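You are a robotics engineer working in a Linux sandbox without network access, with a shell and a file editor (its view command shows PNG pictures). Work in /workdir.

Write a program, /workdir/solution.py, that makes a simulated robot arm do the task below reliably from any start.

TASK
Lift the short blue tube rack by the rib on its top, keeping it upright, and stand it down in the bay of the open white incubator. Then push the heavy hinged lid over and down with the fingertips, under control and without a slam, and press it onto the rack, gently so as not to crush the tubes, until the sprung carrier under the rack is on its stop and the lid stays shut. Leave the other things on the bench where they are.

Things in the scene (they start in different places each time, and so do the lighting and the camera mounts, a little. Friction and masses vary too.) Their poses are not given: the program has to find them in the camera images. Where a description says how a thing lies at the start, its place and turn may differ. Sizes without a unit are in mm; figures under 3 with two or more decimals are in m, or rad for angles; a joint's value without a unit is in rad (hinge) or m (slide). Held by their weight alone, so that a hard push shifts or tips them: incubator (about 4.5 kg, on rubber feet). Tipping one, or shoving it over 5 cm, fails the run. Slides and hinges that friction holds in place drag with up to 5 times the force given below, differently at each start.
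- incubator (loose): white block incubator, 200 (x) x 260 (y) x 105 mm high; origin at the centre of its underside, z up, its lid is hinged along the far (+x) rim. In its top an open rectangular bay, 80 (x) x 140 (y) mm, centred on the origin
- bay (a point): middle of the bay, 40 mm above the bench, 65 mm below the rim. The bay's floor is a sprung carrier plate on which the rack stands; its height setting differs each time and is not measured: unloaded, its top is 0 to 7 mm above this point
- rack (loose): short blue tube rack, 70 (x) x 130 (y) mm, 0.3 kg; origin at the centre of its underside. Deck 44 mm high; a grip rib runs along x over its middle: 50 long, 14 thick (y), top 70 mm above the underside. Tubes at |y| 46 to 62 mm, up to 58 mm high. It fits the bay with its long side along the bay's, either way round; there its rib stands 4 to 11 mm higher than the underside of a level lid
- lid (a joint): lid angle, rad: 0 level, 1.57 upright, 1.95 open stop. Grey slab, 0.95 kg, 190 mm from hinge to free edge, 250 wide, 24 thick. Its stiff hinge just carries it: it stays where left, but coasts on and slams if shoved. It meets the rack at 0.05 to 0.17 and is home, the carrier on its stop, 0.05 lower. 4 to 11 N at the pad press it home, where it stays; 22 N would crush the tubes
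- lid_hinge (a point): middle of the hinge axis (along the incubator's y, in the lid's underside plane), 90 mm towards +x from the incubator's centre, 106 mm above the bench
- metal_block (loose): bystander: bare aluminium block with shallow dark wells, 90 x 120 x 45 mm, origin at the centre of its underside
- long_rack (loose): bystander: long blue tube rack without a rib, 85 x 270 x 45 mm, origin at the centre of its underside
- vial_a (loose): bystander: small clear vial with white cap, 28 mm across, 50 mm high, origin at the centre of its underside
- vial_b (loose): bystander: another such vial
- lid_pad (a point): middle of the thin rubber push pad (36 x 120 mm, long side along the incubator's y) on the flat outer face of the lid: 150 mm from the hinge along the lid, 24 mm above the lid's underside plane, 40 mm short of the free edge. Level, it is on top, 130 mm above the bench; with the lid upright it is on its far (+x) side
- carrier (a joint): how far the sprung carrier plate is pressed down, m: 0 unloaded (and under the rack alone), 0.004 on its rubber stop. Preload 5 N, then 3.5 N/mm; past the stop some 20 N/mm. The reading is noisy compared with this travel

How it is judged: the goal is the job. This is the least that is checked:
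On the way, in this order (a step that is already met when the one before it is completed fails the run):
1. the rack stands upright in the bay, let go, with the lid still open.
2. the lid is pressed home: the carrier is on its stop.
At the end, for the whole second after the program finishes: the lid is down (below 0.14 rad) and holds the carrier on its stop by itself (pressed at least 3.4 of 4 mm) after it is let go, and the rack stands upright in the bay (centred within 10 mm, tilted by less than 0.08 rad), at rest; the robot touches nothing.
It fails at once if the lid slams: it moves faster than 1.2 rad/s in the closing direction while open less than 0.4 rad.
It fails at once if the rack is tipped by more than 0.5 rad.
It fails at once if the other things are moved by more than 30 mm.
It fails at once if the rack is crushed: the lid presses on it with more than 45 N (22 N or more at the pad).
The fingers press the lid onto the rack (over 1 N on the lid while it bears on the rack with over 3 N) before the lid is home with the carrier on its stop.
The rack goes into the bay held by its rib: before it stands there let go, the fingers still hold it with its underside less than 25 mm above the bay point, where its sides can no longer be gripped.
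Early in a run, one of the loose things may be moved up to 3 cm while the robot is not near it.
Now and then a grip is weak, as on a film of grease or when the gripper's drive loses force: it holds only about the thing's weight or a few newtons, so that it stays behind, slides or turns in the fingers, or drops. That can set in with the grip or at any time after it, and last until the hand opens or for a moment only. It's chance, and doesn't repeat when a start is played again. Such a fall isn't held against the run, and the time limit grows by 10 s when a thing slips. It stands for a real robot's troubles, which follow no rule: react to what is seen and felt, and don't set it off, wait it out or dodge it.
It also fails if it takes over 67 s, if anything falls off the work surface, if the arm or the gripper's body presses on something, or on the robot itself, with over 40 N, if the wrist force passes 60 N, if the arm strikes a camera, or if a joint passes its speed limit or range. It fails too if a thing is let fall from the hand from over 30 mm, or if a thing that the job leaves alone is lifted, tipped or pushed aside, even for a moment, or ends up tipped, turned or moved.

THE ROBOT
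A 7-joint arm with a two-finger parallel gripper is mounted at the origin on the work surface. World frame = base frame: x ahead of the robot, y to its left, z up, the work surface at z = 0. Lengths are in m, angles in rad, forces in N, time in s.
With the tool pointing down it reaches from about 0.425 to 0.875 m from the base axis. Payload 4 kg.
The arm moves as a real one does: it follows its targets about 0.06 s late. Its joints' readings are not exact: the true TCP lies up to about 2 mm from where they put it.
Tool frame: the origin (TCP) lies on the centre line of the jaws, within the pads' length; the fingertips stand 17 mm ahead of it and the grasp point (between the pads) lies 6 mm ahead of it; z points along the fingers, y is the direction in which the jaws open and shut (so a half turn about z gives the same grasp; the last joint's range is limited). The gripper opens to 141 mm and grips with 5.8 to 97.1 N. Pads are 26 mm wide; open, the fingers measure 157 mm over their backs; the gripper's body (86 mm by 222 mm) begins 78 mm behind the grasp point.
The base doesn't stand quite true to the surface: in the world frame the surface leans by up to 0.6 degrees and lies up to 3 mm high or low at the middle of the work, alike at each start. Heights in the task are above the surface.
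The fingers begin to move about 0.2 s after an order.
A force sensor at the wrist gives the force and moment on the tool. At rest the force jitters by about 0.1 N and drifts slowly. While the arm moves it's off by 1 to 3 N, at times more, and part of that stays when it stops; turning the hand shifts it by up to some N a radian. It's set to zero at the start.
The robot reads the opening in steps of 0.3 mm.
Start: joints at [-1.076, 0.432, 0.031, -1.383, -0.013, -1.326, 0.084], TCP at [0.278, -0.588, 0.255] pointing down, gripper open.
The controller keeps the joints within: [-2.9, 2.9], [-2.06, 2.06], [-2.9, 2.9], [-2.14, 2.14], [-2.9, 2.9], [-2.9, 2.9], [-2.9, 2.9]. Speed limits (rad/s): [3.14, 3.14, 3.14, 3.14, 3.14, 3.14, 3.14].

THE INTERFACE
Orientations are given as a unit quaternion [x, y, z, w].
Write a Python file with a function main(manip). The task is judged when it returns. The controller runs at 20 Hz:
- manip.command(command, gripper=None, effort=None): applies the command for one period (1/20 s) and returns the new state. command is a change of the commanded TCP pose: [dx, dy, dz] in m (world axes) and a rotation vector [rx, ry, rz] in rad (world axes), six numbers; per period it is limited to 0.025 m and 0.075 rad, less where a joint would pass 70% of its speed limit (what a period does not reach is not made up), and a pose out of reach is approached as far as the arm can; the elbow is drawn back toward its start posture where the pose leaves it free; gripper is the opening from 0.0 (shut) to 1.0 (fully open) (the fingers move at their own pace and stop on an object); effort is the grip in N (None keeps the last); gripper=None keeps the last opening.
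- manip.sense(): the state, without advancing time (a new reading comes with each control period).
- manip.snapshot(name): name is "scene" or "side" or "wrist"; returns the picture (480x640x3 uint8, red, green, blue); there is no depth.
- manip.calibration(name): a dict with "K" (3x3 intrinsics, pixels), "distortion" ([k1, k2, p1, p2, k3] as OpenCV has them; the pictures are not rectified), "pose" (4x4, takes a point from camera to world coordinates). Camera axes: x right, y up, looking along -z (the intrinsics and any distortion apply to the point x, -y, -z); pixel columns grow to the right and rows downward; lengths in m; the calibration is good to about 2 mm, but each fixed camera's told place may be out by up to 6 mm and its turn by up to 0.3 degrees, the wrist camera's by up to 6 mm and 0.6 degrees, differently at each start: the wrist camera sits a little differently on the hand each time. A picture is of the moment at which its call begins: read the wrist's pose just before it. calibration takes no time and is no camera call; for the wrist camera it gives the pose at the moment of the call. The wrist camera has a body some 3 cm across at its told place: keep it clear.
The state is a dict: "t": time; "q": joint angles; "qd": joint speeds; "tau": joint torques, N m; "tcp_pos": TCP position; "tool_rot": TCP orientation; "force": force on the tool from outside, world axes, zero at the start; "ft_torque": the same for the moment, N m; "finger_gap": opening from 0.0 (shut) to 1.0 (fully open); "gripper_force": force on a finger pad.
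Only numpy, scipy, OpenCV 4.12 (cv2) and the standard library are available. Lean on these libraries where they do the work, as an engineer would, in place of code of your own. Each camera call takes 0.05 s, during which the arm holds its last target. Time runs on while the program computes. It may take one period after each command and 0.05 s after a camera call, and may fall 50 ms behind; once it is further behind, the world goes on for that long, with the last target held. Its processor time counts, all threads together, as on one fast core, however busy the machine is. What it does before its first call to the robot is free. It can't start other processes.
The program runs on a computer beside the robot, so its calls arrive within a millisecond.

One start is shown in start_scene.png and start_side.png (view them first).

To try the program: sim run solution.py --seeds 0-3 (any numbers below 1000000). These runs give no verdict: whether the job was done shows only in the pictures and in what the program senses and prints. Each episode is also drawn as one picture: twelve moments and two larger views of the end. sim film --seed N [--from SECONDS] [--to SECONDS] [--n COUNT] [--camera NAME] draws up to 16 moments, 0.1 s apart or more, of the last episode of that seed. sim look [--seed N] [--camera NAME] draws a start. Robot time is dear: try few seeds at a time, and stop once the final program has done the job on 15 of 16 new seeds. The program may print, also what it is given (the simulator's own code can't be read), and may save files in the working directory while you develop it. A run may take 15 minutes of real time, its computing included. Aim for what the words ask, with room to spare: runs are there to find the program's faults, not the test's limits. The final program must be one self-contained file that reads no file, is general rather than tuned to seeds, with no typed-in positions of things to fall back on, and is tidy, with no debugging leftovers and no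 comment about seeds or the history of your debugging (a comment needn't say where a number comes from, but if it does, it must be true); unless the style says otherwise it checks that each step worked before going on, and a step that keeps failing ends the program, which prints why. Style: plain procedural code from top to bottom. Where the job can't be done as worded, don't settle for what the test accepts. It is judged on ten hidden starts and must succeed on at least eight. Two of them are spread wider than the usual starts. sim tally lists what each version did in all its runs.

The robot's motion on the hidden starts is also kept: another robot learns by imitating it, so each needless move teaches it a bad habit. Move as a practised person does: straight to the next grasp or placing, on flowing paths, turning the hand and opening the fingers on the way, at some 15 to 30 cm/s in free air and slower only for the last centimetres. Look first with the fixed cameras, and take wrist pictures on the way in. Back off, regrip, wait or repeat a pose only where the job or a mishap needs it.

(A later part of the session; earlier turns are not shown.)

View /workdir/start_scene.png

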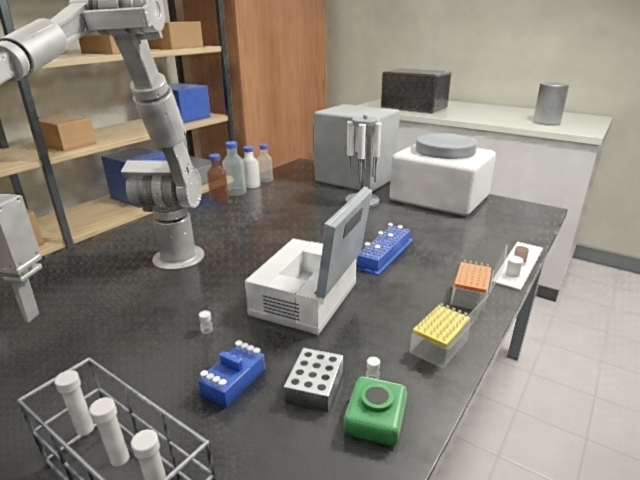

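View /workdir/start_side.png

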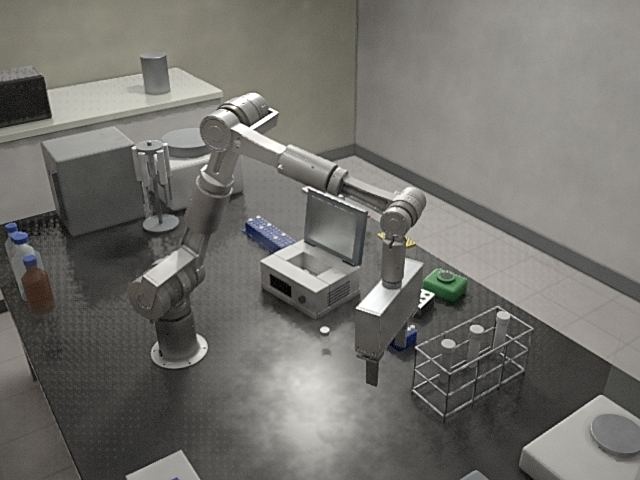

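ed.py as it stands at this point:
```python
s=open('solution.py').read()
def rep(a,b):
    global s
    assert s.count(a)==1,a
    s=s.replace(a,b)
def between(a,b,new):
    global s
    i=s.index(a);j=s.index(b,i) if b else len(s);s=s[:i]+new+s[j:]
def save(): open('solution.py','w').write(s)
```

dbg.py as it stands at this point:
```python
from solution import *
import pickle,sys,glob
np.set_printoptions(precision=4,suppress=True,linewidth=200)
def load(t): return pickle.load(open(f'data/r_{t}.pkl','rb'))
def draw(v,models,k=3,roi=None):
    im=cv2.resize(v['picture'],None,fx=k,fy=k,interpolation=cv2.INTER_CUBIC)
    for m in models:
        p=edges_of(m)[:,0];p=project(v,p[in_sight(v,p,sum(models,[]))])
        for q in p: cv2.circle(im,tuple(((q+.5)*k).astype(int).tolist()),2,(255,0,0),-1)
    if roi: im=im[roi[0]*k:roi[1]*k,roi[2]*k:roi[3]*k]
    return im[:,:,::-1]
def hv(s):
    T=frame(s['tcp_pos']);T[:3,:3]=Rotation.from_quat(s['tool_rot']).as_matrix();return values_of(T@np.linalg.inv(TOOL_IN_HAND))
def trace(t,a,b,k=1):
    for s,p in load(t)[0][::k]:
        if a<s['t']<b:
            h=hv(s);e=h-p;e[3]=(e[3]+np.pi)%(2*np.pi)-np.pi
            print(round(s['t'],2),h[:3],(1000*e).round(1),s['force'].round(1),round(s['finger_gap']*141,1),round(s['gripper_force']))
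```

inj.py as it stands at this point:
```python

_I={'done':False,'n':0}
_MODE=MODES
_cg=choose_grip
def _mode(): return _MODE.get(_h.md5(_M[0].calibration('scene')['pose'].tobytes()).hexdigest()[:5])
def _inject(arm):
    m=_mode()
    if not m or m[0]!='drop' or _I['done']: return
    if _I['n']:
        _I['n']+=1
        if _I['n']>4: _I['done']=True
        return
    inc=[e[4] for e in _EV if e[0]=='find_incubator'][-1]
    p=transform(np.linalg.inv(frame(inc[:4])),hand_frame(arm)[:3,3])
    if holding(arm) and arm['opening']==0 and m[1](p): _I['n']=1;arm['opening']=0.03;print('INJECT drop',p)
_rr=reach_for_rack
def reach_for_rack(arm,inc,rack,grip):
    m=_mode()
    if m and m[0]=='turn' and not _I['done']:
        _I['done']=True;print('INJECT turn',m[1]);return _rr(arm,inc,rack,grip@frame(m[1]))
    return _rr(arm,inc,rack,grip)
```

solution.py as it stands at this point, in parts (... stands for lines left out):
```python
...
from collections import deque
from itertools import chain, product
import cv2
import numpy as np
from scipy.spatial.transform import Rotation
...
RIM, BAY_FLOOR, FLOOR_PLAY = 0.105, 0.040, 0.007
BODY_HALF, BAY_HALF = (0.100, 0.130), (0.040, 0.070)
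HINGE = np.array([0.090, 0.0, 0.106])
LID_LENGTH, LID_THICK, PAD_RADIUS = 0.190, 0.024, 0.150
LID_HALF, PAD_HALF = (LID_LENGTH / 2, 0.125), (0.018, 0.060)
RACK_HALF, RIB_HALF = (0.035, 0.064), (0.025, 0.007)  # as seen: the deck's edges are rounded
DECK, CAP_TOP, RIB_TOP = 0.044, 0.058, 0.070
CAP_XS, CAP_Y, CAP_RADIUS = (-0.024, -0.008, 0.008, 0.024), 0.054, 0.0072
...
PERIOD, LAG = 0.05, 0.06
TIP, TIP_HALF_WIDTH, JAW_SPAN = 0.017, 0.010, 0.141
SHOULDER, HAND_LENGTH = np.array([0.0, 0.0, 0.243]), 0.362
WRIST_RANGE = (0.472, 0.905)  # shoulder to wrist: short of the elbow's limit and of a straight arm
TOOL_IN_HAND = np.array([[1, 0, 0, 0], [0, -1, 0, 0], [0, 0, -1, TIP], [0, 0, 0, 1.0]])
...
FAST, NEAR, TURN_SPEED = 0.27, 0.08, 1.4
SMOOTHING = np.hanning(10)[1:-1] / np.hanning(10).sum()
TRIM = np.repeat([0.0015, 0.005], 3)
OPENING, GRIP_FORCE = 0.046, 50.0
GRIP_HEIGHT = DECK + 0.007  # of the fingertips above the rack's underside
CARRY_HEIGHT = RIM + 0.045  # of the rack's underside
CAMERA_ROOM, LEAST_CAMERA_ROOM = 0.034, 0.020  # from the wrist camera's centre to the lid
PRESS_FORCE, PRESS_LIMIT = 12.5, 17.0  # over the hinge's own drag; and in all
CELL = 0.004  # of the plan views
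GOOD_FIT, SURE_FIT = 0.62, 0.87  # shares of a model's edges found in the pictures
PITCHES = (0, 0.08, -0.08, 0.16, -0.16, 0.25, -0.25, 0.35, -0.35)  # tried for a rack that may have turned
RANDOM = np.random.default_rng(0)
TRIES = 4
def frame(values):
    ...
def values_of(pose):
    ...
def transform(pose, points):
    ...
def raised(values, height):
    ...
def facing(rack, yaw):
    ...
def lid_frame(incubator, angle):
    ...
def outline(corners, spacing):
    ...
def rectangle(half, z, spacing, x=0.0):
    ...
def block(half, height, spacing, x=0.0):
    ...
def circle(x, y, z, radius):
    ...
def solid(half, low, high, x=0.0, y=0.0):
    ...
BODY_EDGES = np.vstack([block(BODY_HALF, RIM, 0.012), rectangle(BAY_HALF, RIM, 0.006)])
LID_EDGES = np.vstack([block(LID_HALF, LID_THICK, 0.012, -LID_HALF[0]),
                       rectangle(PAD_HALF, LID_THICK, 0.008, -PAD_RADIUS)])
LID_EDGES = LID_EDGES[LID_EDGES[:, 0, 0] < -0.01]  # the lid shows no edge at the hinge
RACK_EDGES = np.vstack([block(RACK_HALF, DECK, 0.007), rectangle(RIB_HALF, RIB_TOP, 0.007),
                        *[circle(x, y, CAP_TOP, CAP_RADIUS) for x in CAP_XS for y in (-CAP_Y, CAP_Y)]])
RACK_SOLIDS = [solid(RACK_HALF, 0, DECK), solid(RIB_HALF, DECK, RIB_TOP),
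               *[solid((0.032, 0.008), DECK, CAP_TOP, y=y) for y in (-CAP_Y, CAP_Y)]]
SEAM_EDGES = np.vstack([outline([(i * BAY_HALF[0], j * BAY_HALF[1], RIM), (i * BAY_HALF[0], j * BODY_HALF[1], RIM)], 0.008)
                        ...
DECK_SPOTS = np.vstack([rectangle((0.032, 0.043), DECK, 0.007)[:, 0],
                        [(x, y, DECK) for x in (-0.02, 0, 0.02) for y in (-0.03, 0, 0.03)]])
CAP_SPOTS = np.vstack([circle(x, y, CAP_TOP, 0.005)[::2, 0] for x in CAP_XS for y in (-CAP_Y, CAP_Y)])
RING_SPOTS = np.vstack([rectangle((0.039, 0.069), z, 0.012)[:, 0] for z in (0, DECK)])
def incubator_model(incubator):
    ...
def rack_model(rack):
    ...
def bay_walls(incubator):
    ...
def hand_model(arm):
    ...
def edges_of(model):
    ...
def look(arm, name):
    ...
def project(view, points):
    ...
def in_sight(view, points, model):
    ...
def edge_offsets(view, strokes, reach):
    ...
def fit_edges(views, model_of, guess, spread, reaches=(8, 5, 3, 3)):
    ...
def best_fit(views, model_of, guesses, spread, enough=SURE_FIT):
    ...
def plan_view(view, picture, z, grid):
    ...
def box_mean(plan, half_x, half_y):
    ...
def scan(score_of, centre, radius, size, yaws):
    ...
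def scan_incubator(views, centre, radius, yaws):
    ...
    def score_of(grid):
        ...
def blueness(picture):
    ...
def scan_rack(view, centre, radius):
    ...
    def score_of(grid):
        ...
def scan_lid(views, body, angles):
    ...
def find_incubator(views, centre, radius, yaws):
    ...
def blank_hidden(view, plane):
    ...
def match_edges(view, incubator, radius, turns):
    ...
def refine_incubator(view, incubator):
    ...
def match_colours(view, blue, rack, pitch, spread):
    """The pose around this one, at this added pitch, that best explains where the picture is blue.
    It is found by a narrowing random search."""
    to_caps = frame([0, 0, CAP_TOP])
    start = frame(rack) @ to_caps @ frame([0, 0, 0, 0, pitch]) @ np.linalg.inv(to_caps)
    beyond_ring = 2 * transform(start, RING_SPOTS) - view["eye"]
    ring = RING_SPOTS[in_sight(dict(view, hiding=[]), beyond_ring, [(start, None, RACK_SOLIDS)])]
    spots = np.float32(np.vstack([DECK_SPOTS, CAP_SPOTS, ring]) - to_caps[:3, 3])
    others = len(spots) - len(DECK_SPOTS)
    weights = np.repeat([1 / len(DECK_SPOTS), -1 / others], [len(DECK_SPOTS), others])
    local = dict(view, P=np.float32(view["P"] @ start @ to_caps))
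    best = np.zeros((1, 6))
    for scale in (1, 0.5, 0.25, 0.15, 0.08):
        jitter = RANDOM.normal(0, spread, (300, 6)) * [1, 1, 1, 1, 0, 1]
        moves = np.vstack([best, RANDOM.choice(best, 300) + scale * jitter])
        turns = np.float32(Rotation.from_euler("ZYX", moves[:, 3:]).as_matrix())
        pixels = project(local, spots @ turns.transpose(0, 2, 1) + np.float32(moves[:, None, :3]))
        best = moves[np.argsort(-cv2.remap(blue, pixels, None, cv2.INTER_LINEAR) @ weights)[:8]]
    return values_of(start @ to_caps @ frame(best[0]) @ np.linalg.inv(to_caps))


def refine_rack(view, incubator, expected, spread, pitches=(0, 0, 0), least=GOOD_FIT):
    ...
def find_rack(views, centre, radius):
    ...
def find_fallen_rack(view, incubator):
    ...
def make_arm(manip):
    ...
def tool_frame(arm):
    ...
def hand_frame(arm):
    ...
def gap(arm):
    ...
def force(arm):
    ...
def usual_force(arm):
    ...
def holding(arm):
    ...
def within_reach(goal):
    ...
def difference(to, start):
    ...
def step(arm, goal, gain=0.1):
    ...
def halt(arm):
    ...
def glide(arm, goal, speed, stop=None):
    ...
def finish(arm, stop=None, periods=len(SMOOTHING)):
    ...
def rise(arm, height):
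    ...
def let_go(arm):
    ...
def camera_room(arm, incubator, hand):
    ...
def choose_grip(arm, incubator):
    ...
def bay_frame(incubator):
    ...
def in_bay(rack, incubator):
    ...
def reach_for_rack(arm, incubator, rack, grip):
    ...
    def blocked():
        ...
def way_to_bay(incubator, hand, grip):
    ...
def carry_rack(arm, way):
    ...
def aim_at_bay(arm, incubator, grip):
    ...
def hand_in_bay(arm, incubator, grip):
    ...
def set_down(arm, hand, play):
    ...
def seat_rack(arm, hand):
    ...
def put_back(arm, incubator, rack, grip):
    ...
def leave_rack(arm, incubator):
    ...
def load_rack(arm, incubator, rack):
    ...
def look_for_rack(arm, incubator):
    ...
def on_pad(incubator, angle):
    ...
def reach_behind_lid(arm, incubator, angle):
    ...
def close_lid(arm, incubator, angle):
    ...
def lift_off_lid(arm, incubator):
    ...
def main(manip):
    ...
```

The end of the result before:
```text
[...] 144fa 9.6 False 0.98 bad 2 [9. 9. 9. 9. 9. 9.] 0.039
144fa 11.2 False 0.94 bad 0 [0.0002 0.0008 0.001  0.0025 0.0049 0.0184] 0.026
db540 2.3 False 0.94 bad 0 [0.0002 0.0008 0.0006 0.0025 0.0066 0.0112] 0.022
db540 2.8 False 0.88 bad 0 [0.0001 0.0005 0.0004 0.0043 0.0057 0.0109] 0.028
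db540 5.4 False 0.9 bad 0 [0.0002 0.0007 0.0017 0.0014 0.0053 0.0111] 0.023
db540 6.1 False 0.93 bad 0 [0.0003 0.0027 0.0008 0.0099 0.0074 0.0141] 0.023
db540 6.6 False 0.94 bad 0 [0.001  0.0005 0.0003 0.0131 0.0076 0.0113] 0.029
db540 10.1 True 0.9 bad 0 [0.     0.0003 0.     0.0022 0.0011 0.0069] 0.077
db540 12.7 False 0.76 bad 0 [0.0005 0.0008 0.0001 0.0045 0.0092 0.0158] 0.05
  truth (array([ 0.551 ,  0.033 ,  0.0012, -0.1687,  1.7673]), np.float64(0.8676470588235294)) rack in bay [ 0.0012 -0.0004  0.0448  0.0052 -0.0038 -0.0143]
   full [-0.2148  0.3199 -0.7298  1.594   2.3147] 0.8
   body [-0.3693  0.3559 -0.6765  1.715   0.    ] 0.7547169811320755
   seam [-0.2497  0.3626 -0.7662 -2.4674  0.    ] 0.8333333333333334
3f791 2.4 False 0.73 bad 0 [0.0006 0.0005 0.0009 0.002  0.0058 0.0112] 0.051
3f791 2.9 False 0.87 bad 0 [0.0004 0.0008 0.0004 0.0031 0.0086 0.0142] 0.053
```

```bash
cd /workdir; python3 - <<'E'
from ed import *
rep('''    for scale in (1, 0.5, 0.25, 0.15, 0.08):
        jitter = RANDOM.normal(0, spread, (300, 6)) * [1, 1, 1, 1, 0, 1]
        moves = np.vstack([best, RANDOM.choice(best, 300) + scale * jitter])''','''    for scale, count in ((1.2, 900), (0.5, 400), (0.25, 200), (0.15, 200), (0.08, 200)):
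        jitter = RANDOM.normal(0, spread, (count, 6)) * [1, 1, 1, 1, 0, 1]
        moves = np.vstack([best, RANDOM.choice(best, count) + scale * jitter])''')
save()
t=open('inj.py').read()
t=t.replace("    return _rr(arm,inc,rack,grip)","    if m and m[0]=='late' and not _I['done']:\n        _I['done']=True;finish(arm,periods=80)\n    return _rr(arm,inc,rack,grip)")
open('inj.py','w').write(t)
E
mk(){ (cat solution.py hook.py; echo "MODES=$1"; cat inj.py) > dev.py; }
mk "{'144fa':('late',),'3f791':('turn',[0,0,.005,0,.24])}"; (sim run dev.py --seeds 1;sim run dev.py --seeds 3) | grep -v best_fit
```

```text
seed 1: ran (21.17 s, 0.42 s of it while the program computed)
  peaks (forces smoothed over 0.04 s; joint_speed as a share of its limit): {'wrist_N': 13.76, 'joint_speed': 0.42}
  printed:
    tag 144fa
     0.10- 0.24 find_incubator [ 0.4133  0.1268 -0.0015  0.1795  1.6798]
     0.24- 0.33 find_rack [ 0.4616 -0.3954 -0.      0.376   0.0001  0.0001]
     0.33- 0.33 choose_grip -0.020000000000000018
     4.33- 7.17 reach_for_rack [ 0.4565 -0.3929  0.0023  0.3721  0.      0.    ]
     7.28- 7.28 find_incubator [ 0.4128  0.128  -0.0014  0.18    1.6804]
     7.42-10.28 carry_rack True
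    10.53-10.72 aim_at_bay (array([0.4071, 0.1247, 0.0025, 0.1821, 1.6694]), array([ 0.0038, -0.0028,  0.0507, -0.0081, -0.0373,  0.0072]))
    10.72-10.72 hand_in_bay [ 0.4113  0.1227  0.0967  0.174  -0.0373  0.0072]
    11.03-12.47 set_down True
    12.47-13.28 leave_rack True
    14.88-18.98 close_lid None
    18.98-19.88 lift_off_lid 0.03148427214533234
    Done: the rack is in the bay and the lid stays down at 0.03 rad.
seed 1 drawn, picture: /workdir/pics/film_28_1.png
1 run
seed 3: ran (30.77 s, 1.82 s of it while the program computed)
  peaks (forces smoothed over 0.04 s; joint_speed as a share of its limit): {'wrist_N': 14.94, 'joint_speed': 0.46}
  printed:
    tag 3f791
     0.10- 0.25 find_incubator [ 0.4413  0.1114 -0.0023  0.0301  1.6262]
     0.25- 0.30 find_rack [ 0.559  -0.2419 -0.      1.2148 -0.0001  0.0001]
     0.30- 0.30 choose_grip -0.06999999999999984
    INJECT turn [0, 0, 0.005, 0, 0.24]
     0.30- 3.80 reach_for_rack [ 0.5586 -0.239   0.003  -1.9245  0.      0.    ]
     3.90- 3.90 find_incubator [ 0.4421  0.1117 -0.0022  0.0301  1.6251]
     4.05- 7.15 carry_rack True
     7.40- 8.47 aim_at_bay (array([0.4379, 0.1006, 0.0031, 0.0317, 1.6111]), array([-0.0005,  0.0012,  0.0557, -0.0045,  0.138 , -0.0034]))
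     8.47- 8.47 hand_in_bay None
     8.53-11.53 carry_rack True
    11.53-12.68 set_down True
     8.47-12.68 put_back None
    Try 1: the rack could not be lined up with the bay.
    13.93-14.49 find_fallen_rack [ 0.559  -0.2385  0.0028  1.2172 -0.0018 -0.0064]
    14.49-14.49 choose_grip -0.08000000000000007
    14.49-16.29 reach_for_rack [ 0.5574 -0.2385  0.0032 -1.923   0.      0.    ]
    16.39-16.39 find_incubator [ 0.4405  0.1121 -0.002   0.0308  1.6253]
    16.54-19.64 carry_rack True
    19.89-20.25 aim_at_bay (array([0.4371, 0.1011, 0.0023, 0.0307, 1.6285]), array([ 0.0003,  0.0013,  0.0511, -0.0026, -0.095 , -0.0038]))
    20.25-20.25 hand_in_bay [ 0.4374  0.1025  0.0969  0.028  -0.095  -0.0038]
    20.75-22.15 set_down True
    22.15-22.95 leave_rack True
    24.50-28.55 close_lid None
    28.55-29.47 lift_off_lid 0.036150829588036934
    Done: the rack is in the bay and the lid stays down at 0.04 rad.
seed 3 drawn, picture: /workdir/pics/film_29_3.png
1 run
```

```bash
cd /workdir; python3 - <<'E'
from dbg import *
for t in('144fa','3f791'):
    print([(round(t0,1),len(r[0]),round(r[1],2)) for n,t0,t1,i,r in load(t)[2] if n=='best_fit'])
E
(cat solution.py hook.py; cat <<'E'
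_rf=refine_rack;_C=[0]
def refine_rack(*a,**k):
    _C[0]+=1
    return None if _C[0]==2 else _rf(*a,**k)
E
) > dev.py; sim run dev.py --seeds 1
```

```text
[(5.9, 6, np.float64(0.9)), (6.4, 6, np.float64(0.98)), (10.6, 6, np.float64(0.92)), (10.6, 5, np.float64(0.65)), (13.3, 6, np.float64(0.91)), (19.8, 5, np.float64(0.86))]
[(2.4, 6, np.float64(0.86)), (3.0, 6, np.float64(0.85)), (7.5, 6, np.float64(0.87)), (7.6, 5, np.float64(0.6)), (8.2, 6, np.float64(0.81)), (8.3, 5, np.float64(0.65)), (13.9, 6, np.float64(0.81)), (15.0, 6, np.float64(0.76)), (15.5, 6, np.float64(0.88)), (19.9, 6, np.float64(0.85)), (20.1, 5, np.float64(0.7)), (22.9, 6, np.float64(0.9)), (29.4, 5, np.float64(0.79))]
seed 1: ran (21.05 s, 0.5 s of it while the program computed)
  peaks (forces smoothed over 0.04 s; joint_speed as a share of its limit): {'wrist_N': 17.85, 'joint_speed': 0.42}
  printed:
    tag 144fa
     0.10- 0.23 find_incubator [ 0.4133  0.1268 -0.0015  0.1795  1.6798]
     0.23- 0.33 find_rack [ 0.4616 -0.3954 -0.      0.376   0.0001  0.0001]
     0.33- 0.33 choose_grip -0.020000000000000018
     1.88- 1.88 best_fit (array([ 0.4563, -0.3925,  0.0014,  0.3735,  0.005 ,  0.0068]), np.float64(0.9281045751633987))
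     0.33- 2.38 reach_for_rack None
    Try 1: the fingers could not be brought round the rib.
     3.23- 3.23 best_fit (array([ 0.4554, -0.3925,  0.001 ,  0.3729,  0.0235,  0.0106]), np.float64(0.9064327485380117))
     3.23- 3.23 find_fallen_rack [ 0.4554 -0.3925  0.001   0.3729  0.0235  0.0106]
     3.23- 3.23 choose_grip -0.020000000000000018
     3.73- 3.73 best_fit (array([ 0.4557, -0.3926,  0.0023,  0.3712,  0.025 ,  0.0088]), np.float64(0.8888888888888888))
     4.22- 4.28 best_fit (array([ 0.4486, -0.4113,  0.0015,  0.3903,  0.0013,  0.0034]), np.float64(0.6068376068376068))
     3.23- 4.28 reach_for_rack None
    Try 2: the fingers could not be brought round the rib.
     5.13- 5.13 best_fit (array([ 0.4487, -0.4124,  0.0014,  0.3785,  0.0007, -0.0231]), np.float64(0.91875))
     5.13- 5.13 find_fallen_rack [ 0.4487 -0.4124  0.0014  0.3785  0.0007 -0.0231]
     5.13- 5.13 choose_grip -0.020000000000000018
     5.68- 5.74 best_fit (array([ 0.4481, -0.4121,  0.0016,  0.3758,  0.0053, -0.0158]), np.float64(0.8713450292397661))
     6.24- 6.24 best_fit (array([ 0.4477, -0.4118,  0.0021,  0.3721,  0.0062,  0.0016]), np.float64(0.8913043478260869))
     5.13- 7.19 reach_for_rack [ 0.4477 -0.4118  0.0021  0.3721  0.      0.    ]
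     7.29- 7.29 find_incubator [ 0.4136  0.1272 -0.0014  0.1802  1.6793]
     7.34-10.29 carry_rack True
    10.59-10.59 best_fit (array([ 0.4131,  0.1253,  0.1409,  0.1893,  0.0069, -0.0009]), np.float64(0.9285714285714286))
    10.59-10.59 best_fit (array([0.4073, 0.1248, 0.0025, 0.1815, 1.6908]), np.float64(0.7971014492753623))
    10.54-10.59 aim_at_bay (array([0.4073, 0.1248, 0.0025, 0.1815, 1.6908]), array([ 0.0006, -0.0028,  0.0576, -0.0054, -0.0306, -0.0006]))
    10.59-10.64 hand_in_bay [ 0.4084  0.1222  0.1037  0.1761 -0.0306 -0.0006]
    10.94-12.39 set_down True
    13.19-13.25 best_fit (array([ 0.4095,  0.1226,  0.0489,  0.2096, -0.0011, -0.0304]), np.float64(0.7474747474747475))
    12.39-13.25 leave_rack True
    14.80-18.85 close_lid None
    19.70-19.75 best_fit (array([ 0.4054,  0.1251, -0.0006,  0.1825,  0.0322]), np.float64(0.775))
    18.85-19.75 lift_off_lid 0.03223078787536203
    Done: the rack is in the bay and the lid stays down at 0.03 rad.
seed 1 drawn, picture: /workdir/pics/film_30_1.png
1 run
```

```bash
cd /workdir; cat > t11.py <<'E'
from dbg import *
o=[]
for t,a,b in eval(sys.argv[1]):
    L,S,E=load(t);B=[e for e in E if e[0]=='best_fit']
    for k,(n,t0,t1,i,r) in enumerate(B):
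        if a<t0<b:
            v=S[i-1][2]
            if len(r[0])==5: o.append(draw(v,[rack_model(B[k-1][4][0]),incubator_model(r[0])],2,(0,360,0,640)));print(r)
            elif t0<5: o.append(draw(v,[rack_model(r[0])],2,(0,360,0,640)))
while len(o)%2:o.append(o[0]*0)
cv2.imwrite('pics/o.png',np.vstack([np.hstack(o[i:i+2]) for i in range(0,len(o),2)]))
E
python3 t11.py "[('144fa',4,4.5),('3f791',7,9),('3f791',19,21)]"
```

View /workdir/pics/o.png

```text
(array([0.4377, 0.1012, 0.0018, 0.0324, 1.6133]), np.float64(0.5964912280701754))
(array([0.4379, 0.1006, 0.0031, 0.0317, 1.6111]), np.float64(0.6538461538461539))
(array([0.4371, 0.1011, 0.0023, 0.0307, 1.6285]), np.float64(0.6951219512195121))
```

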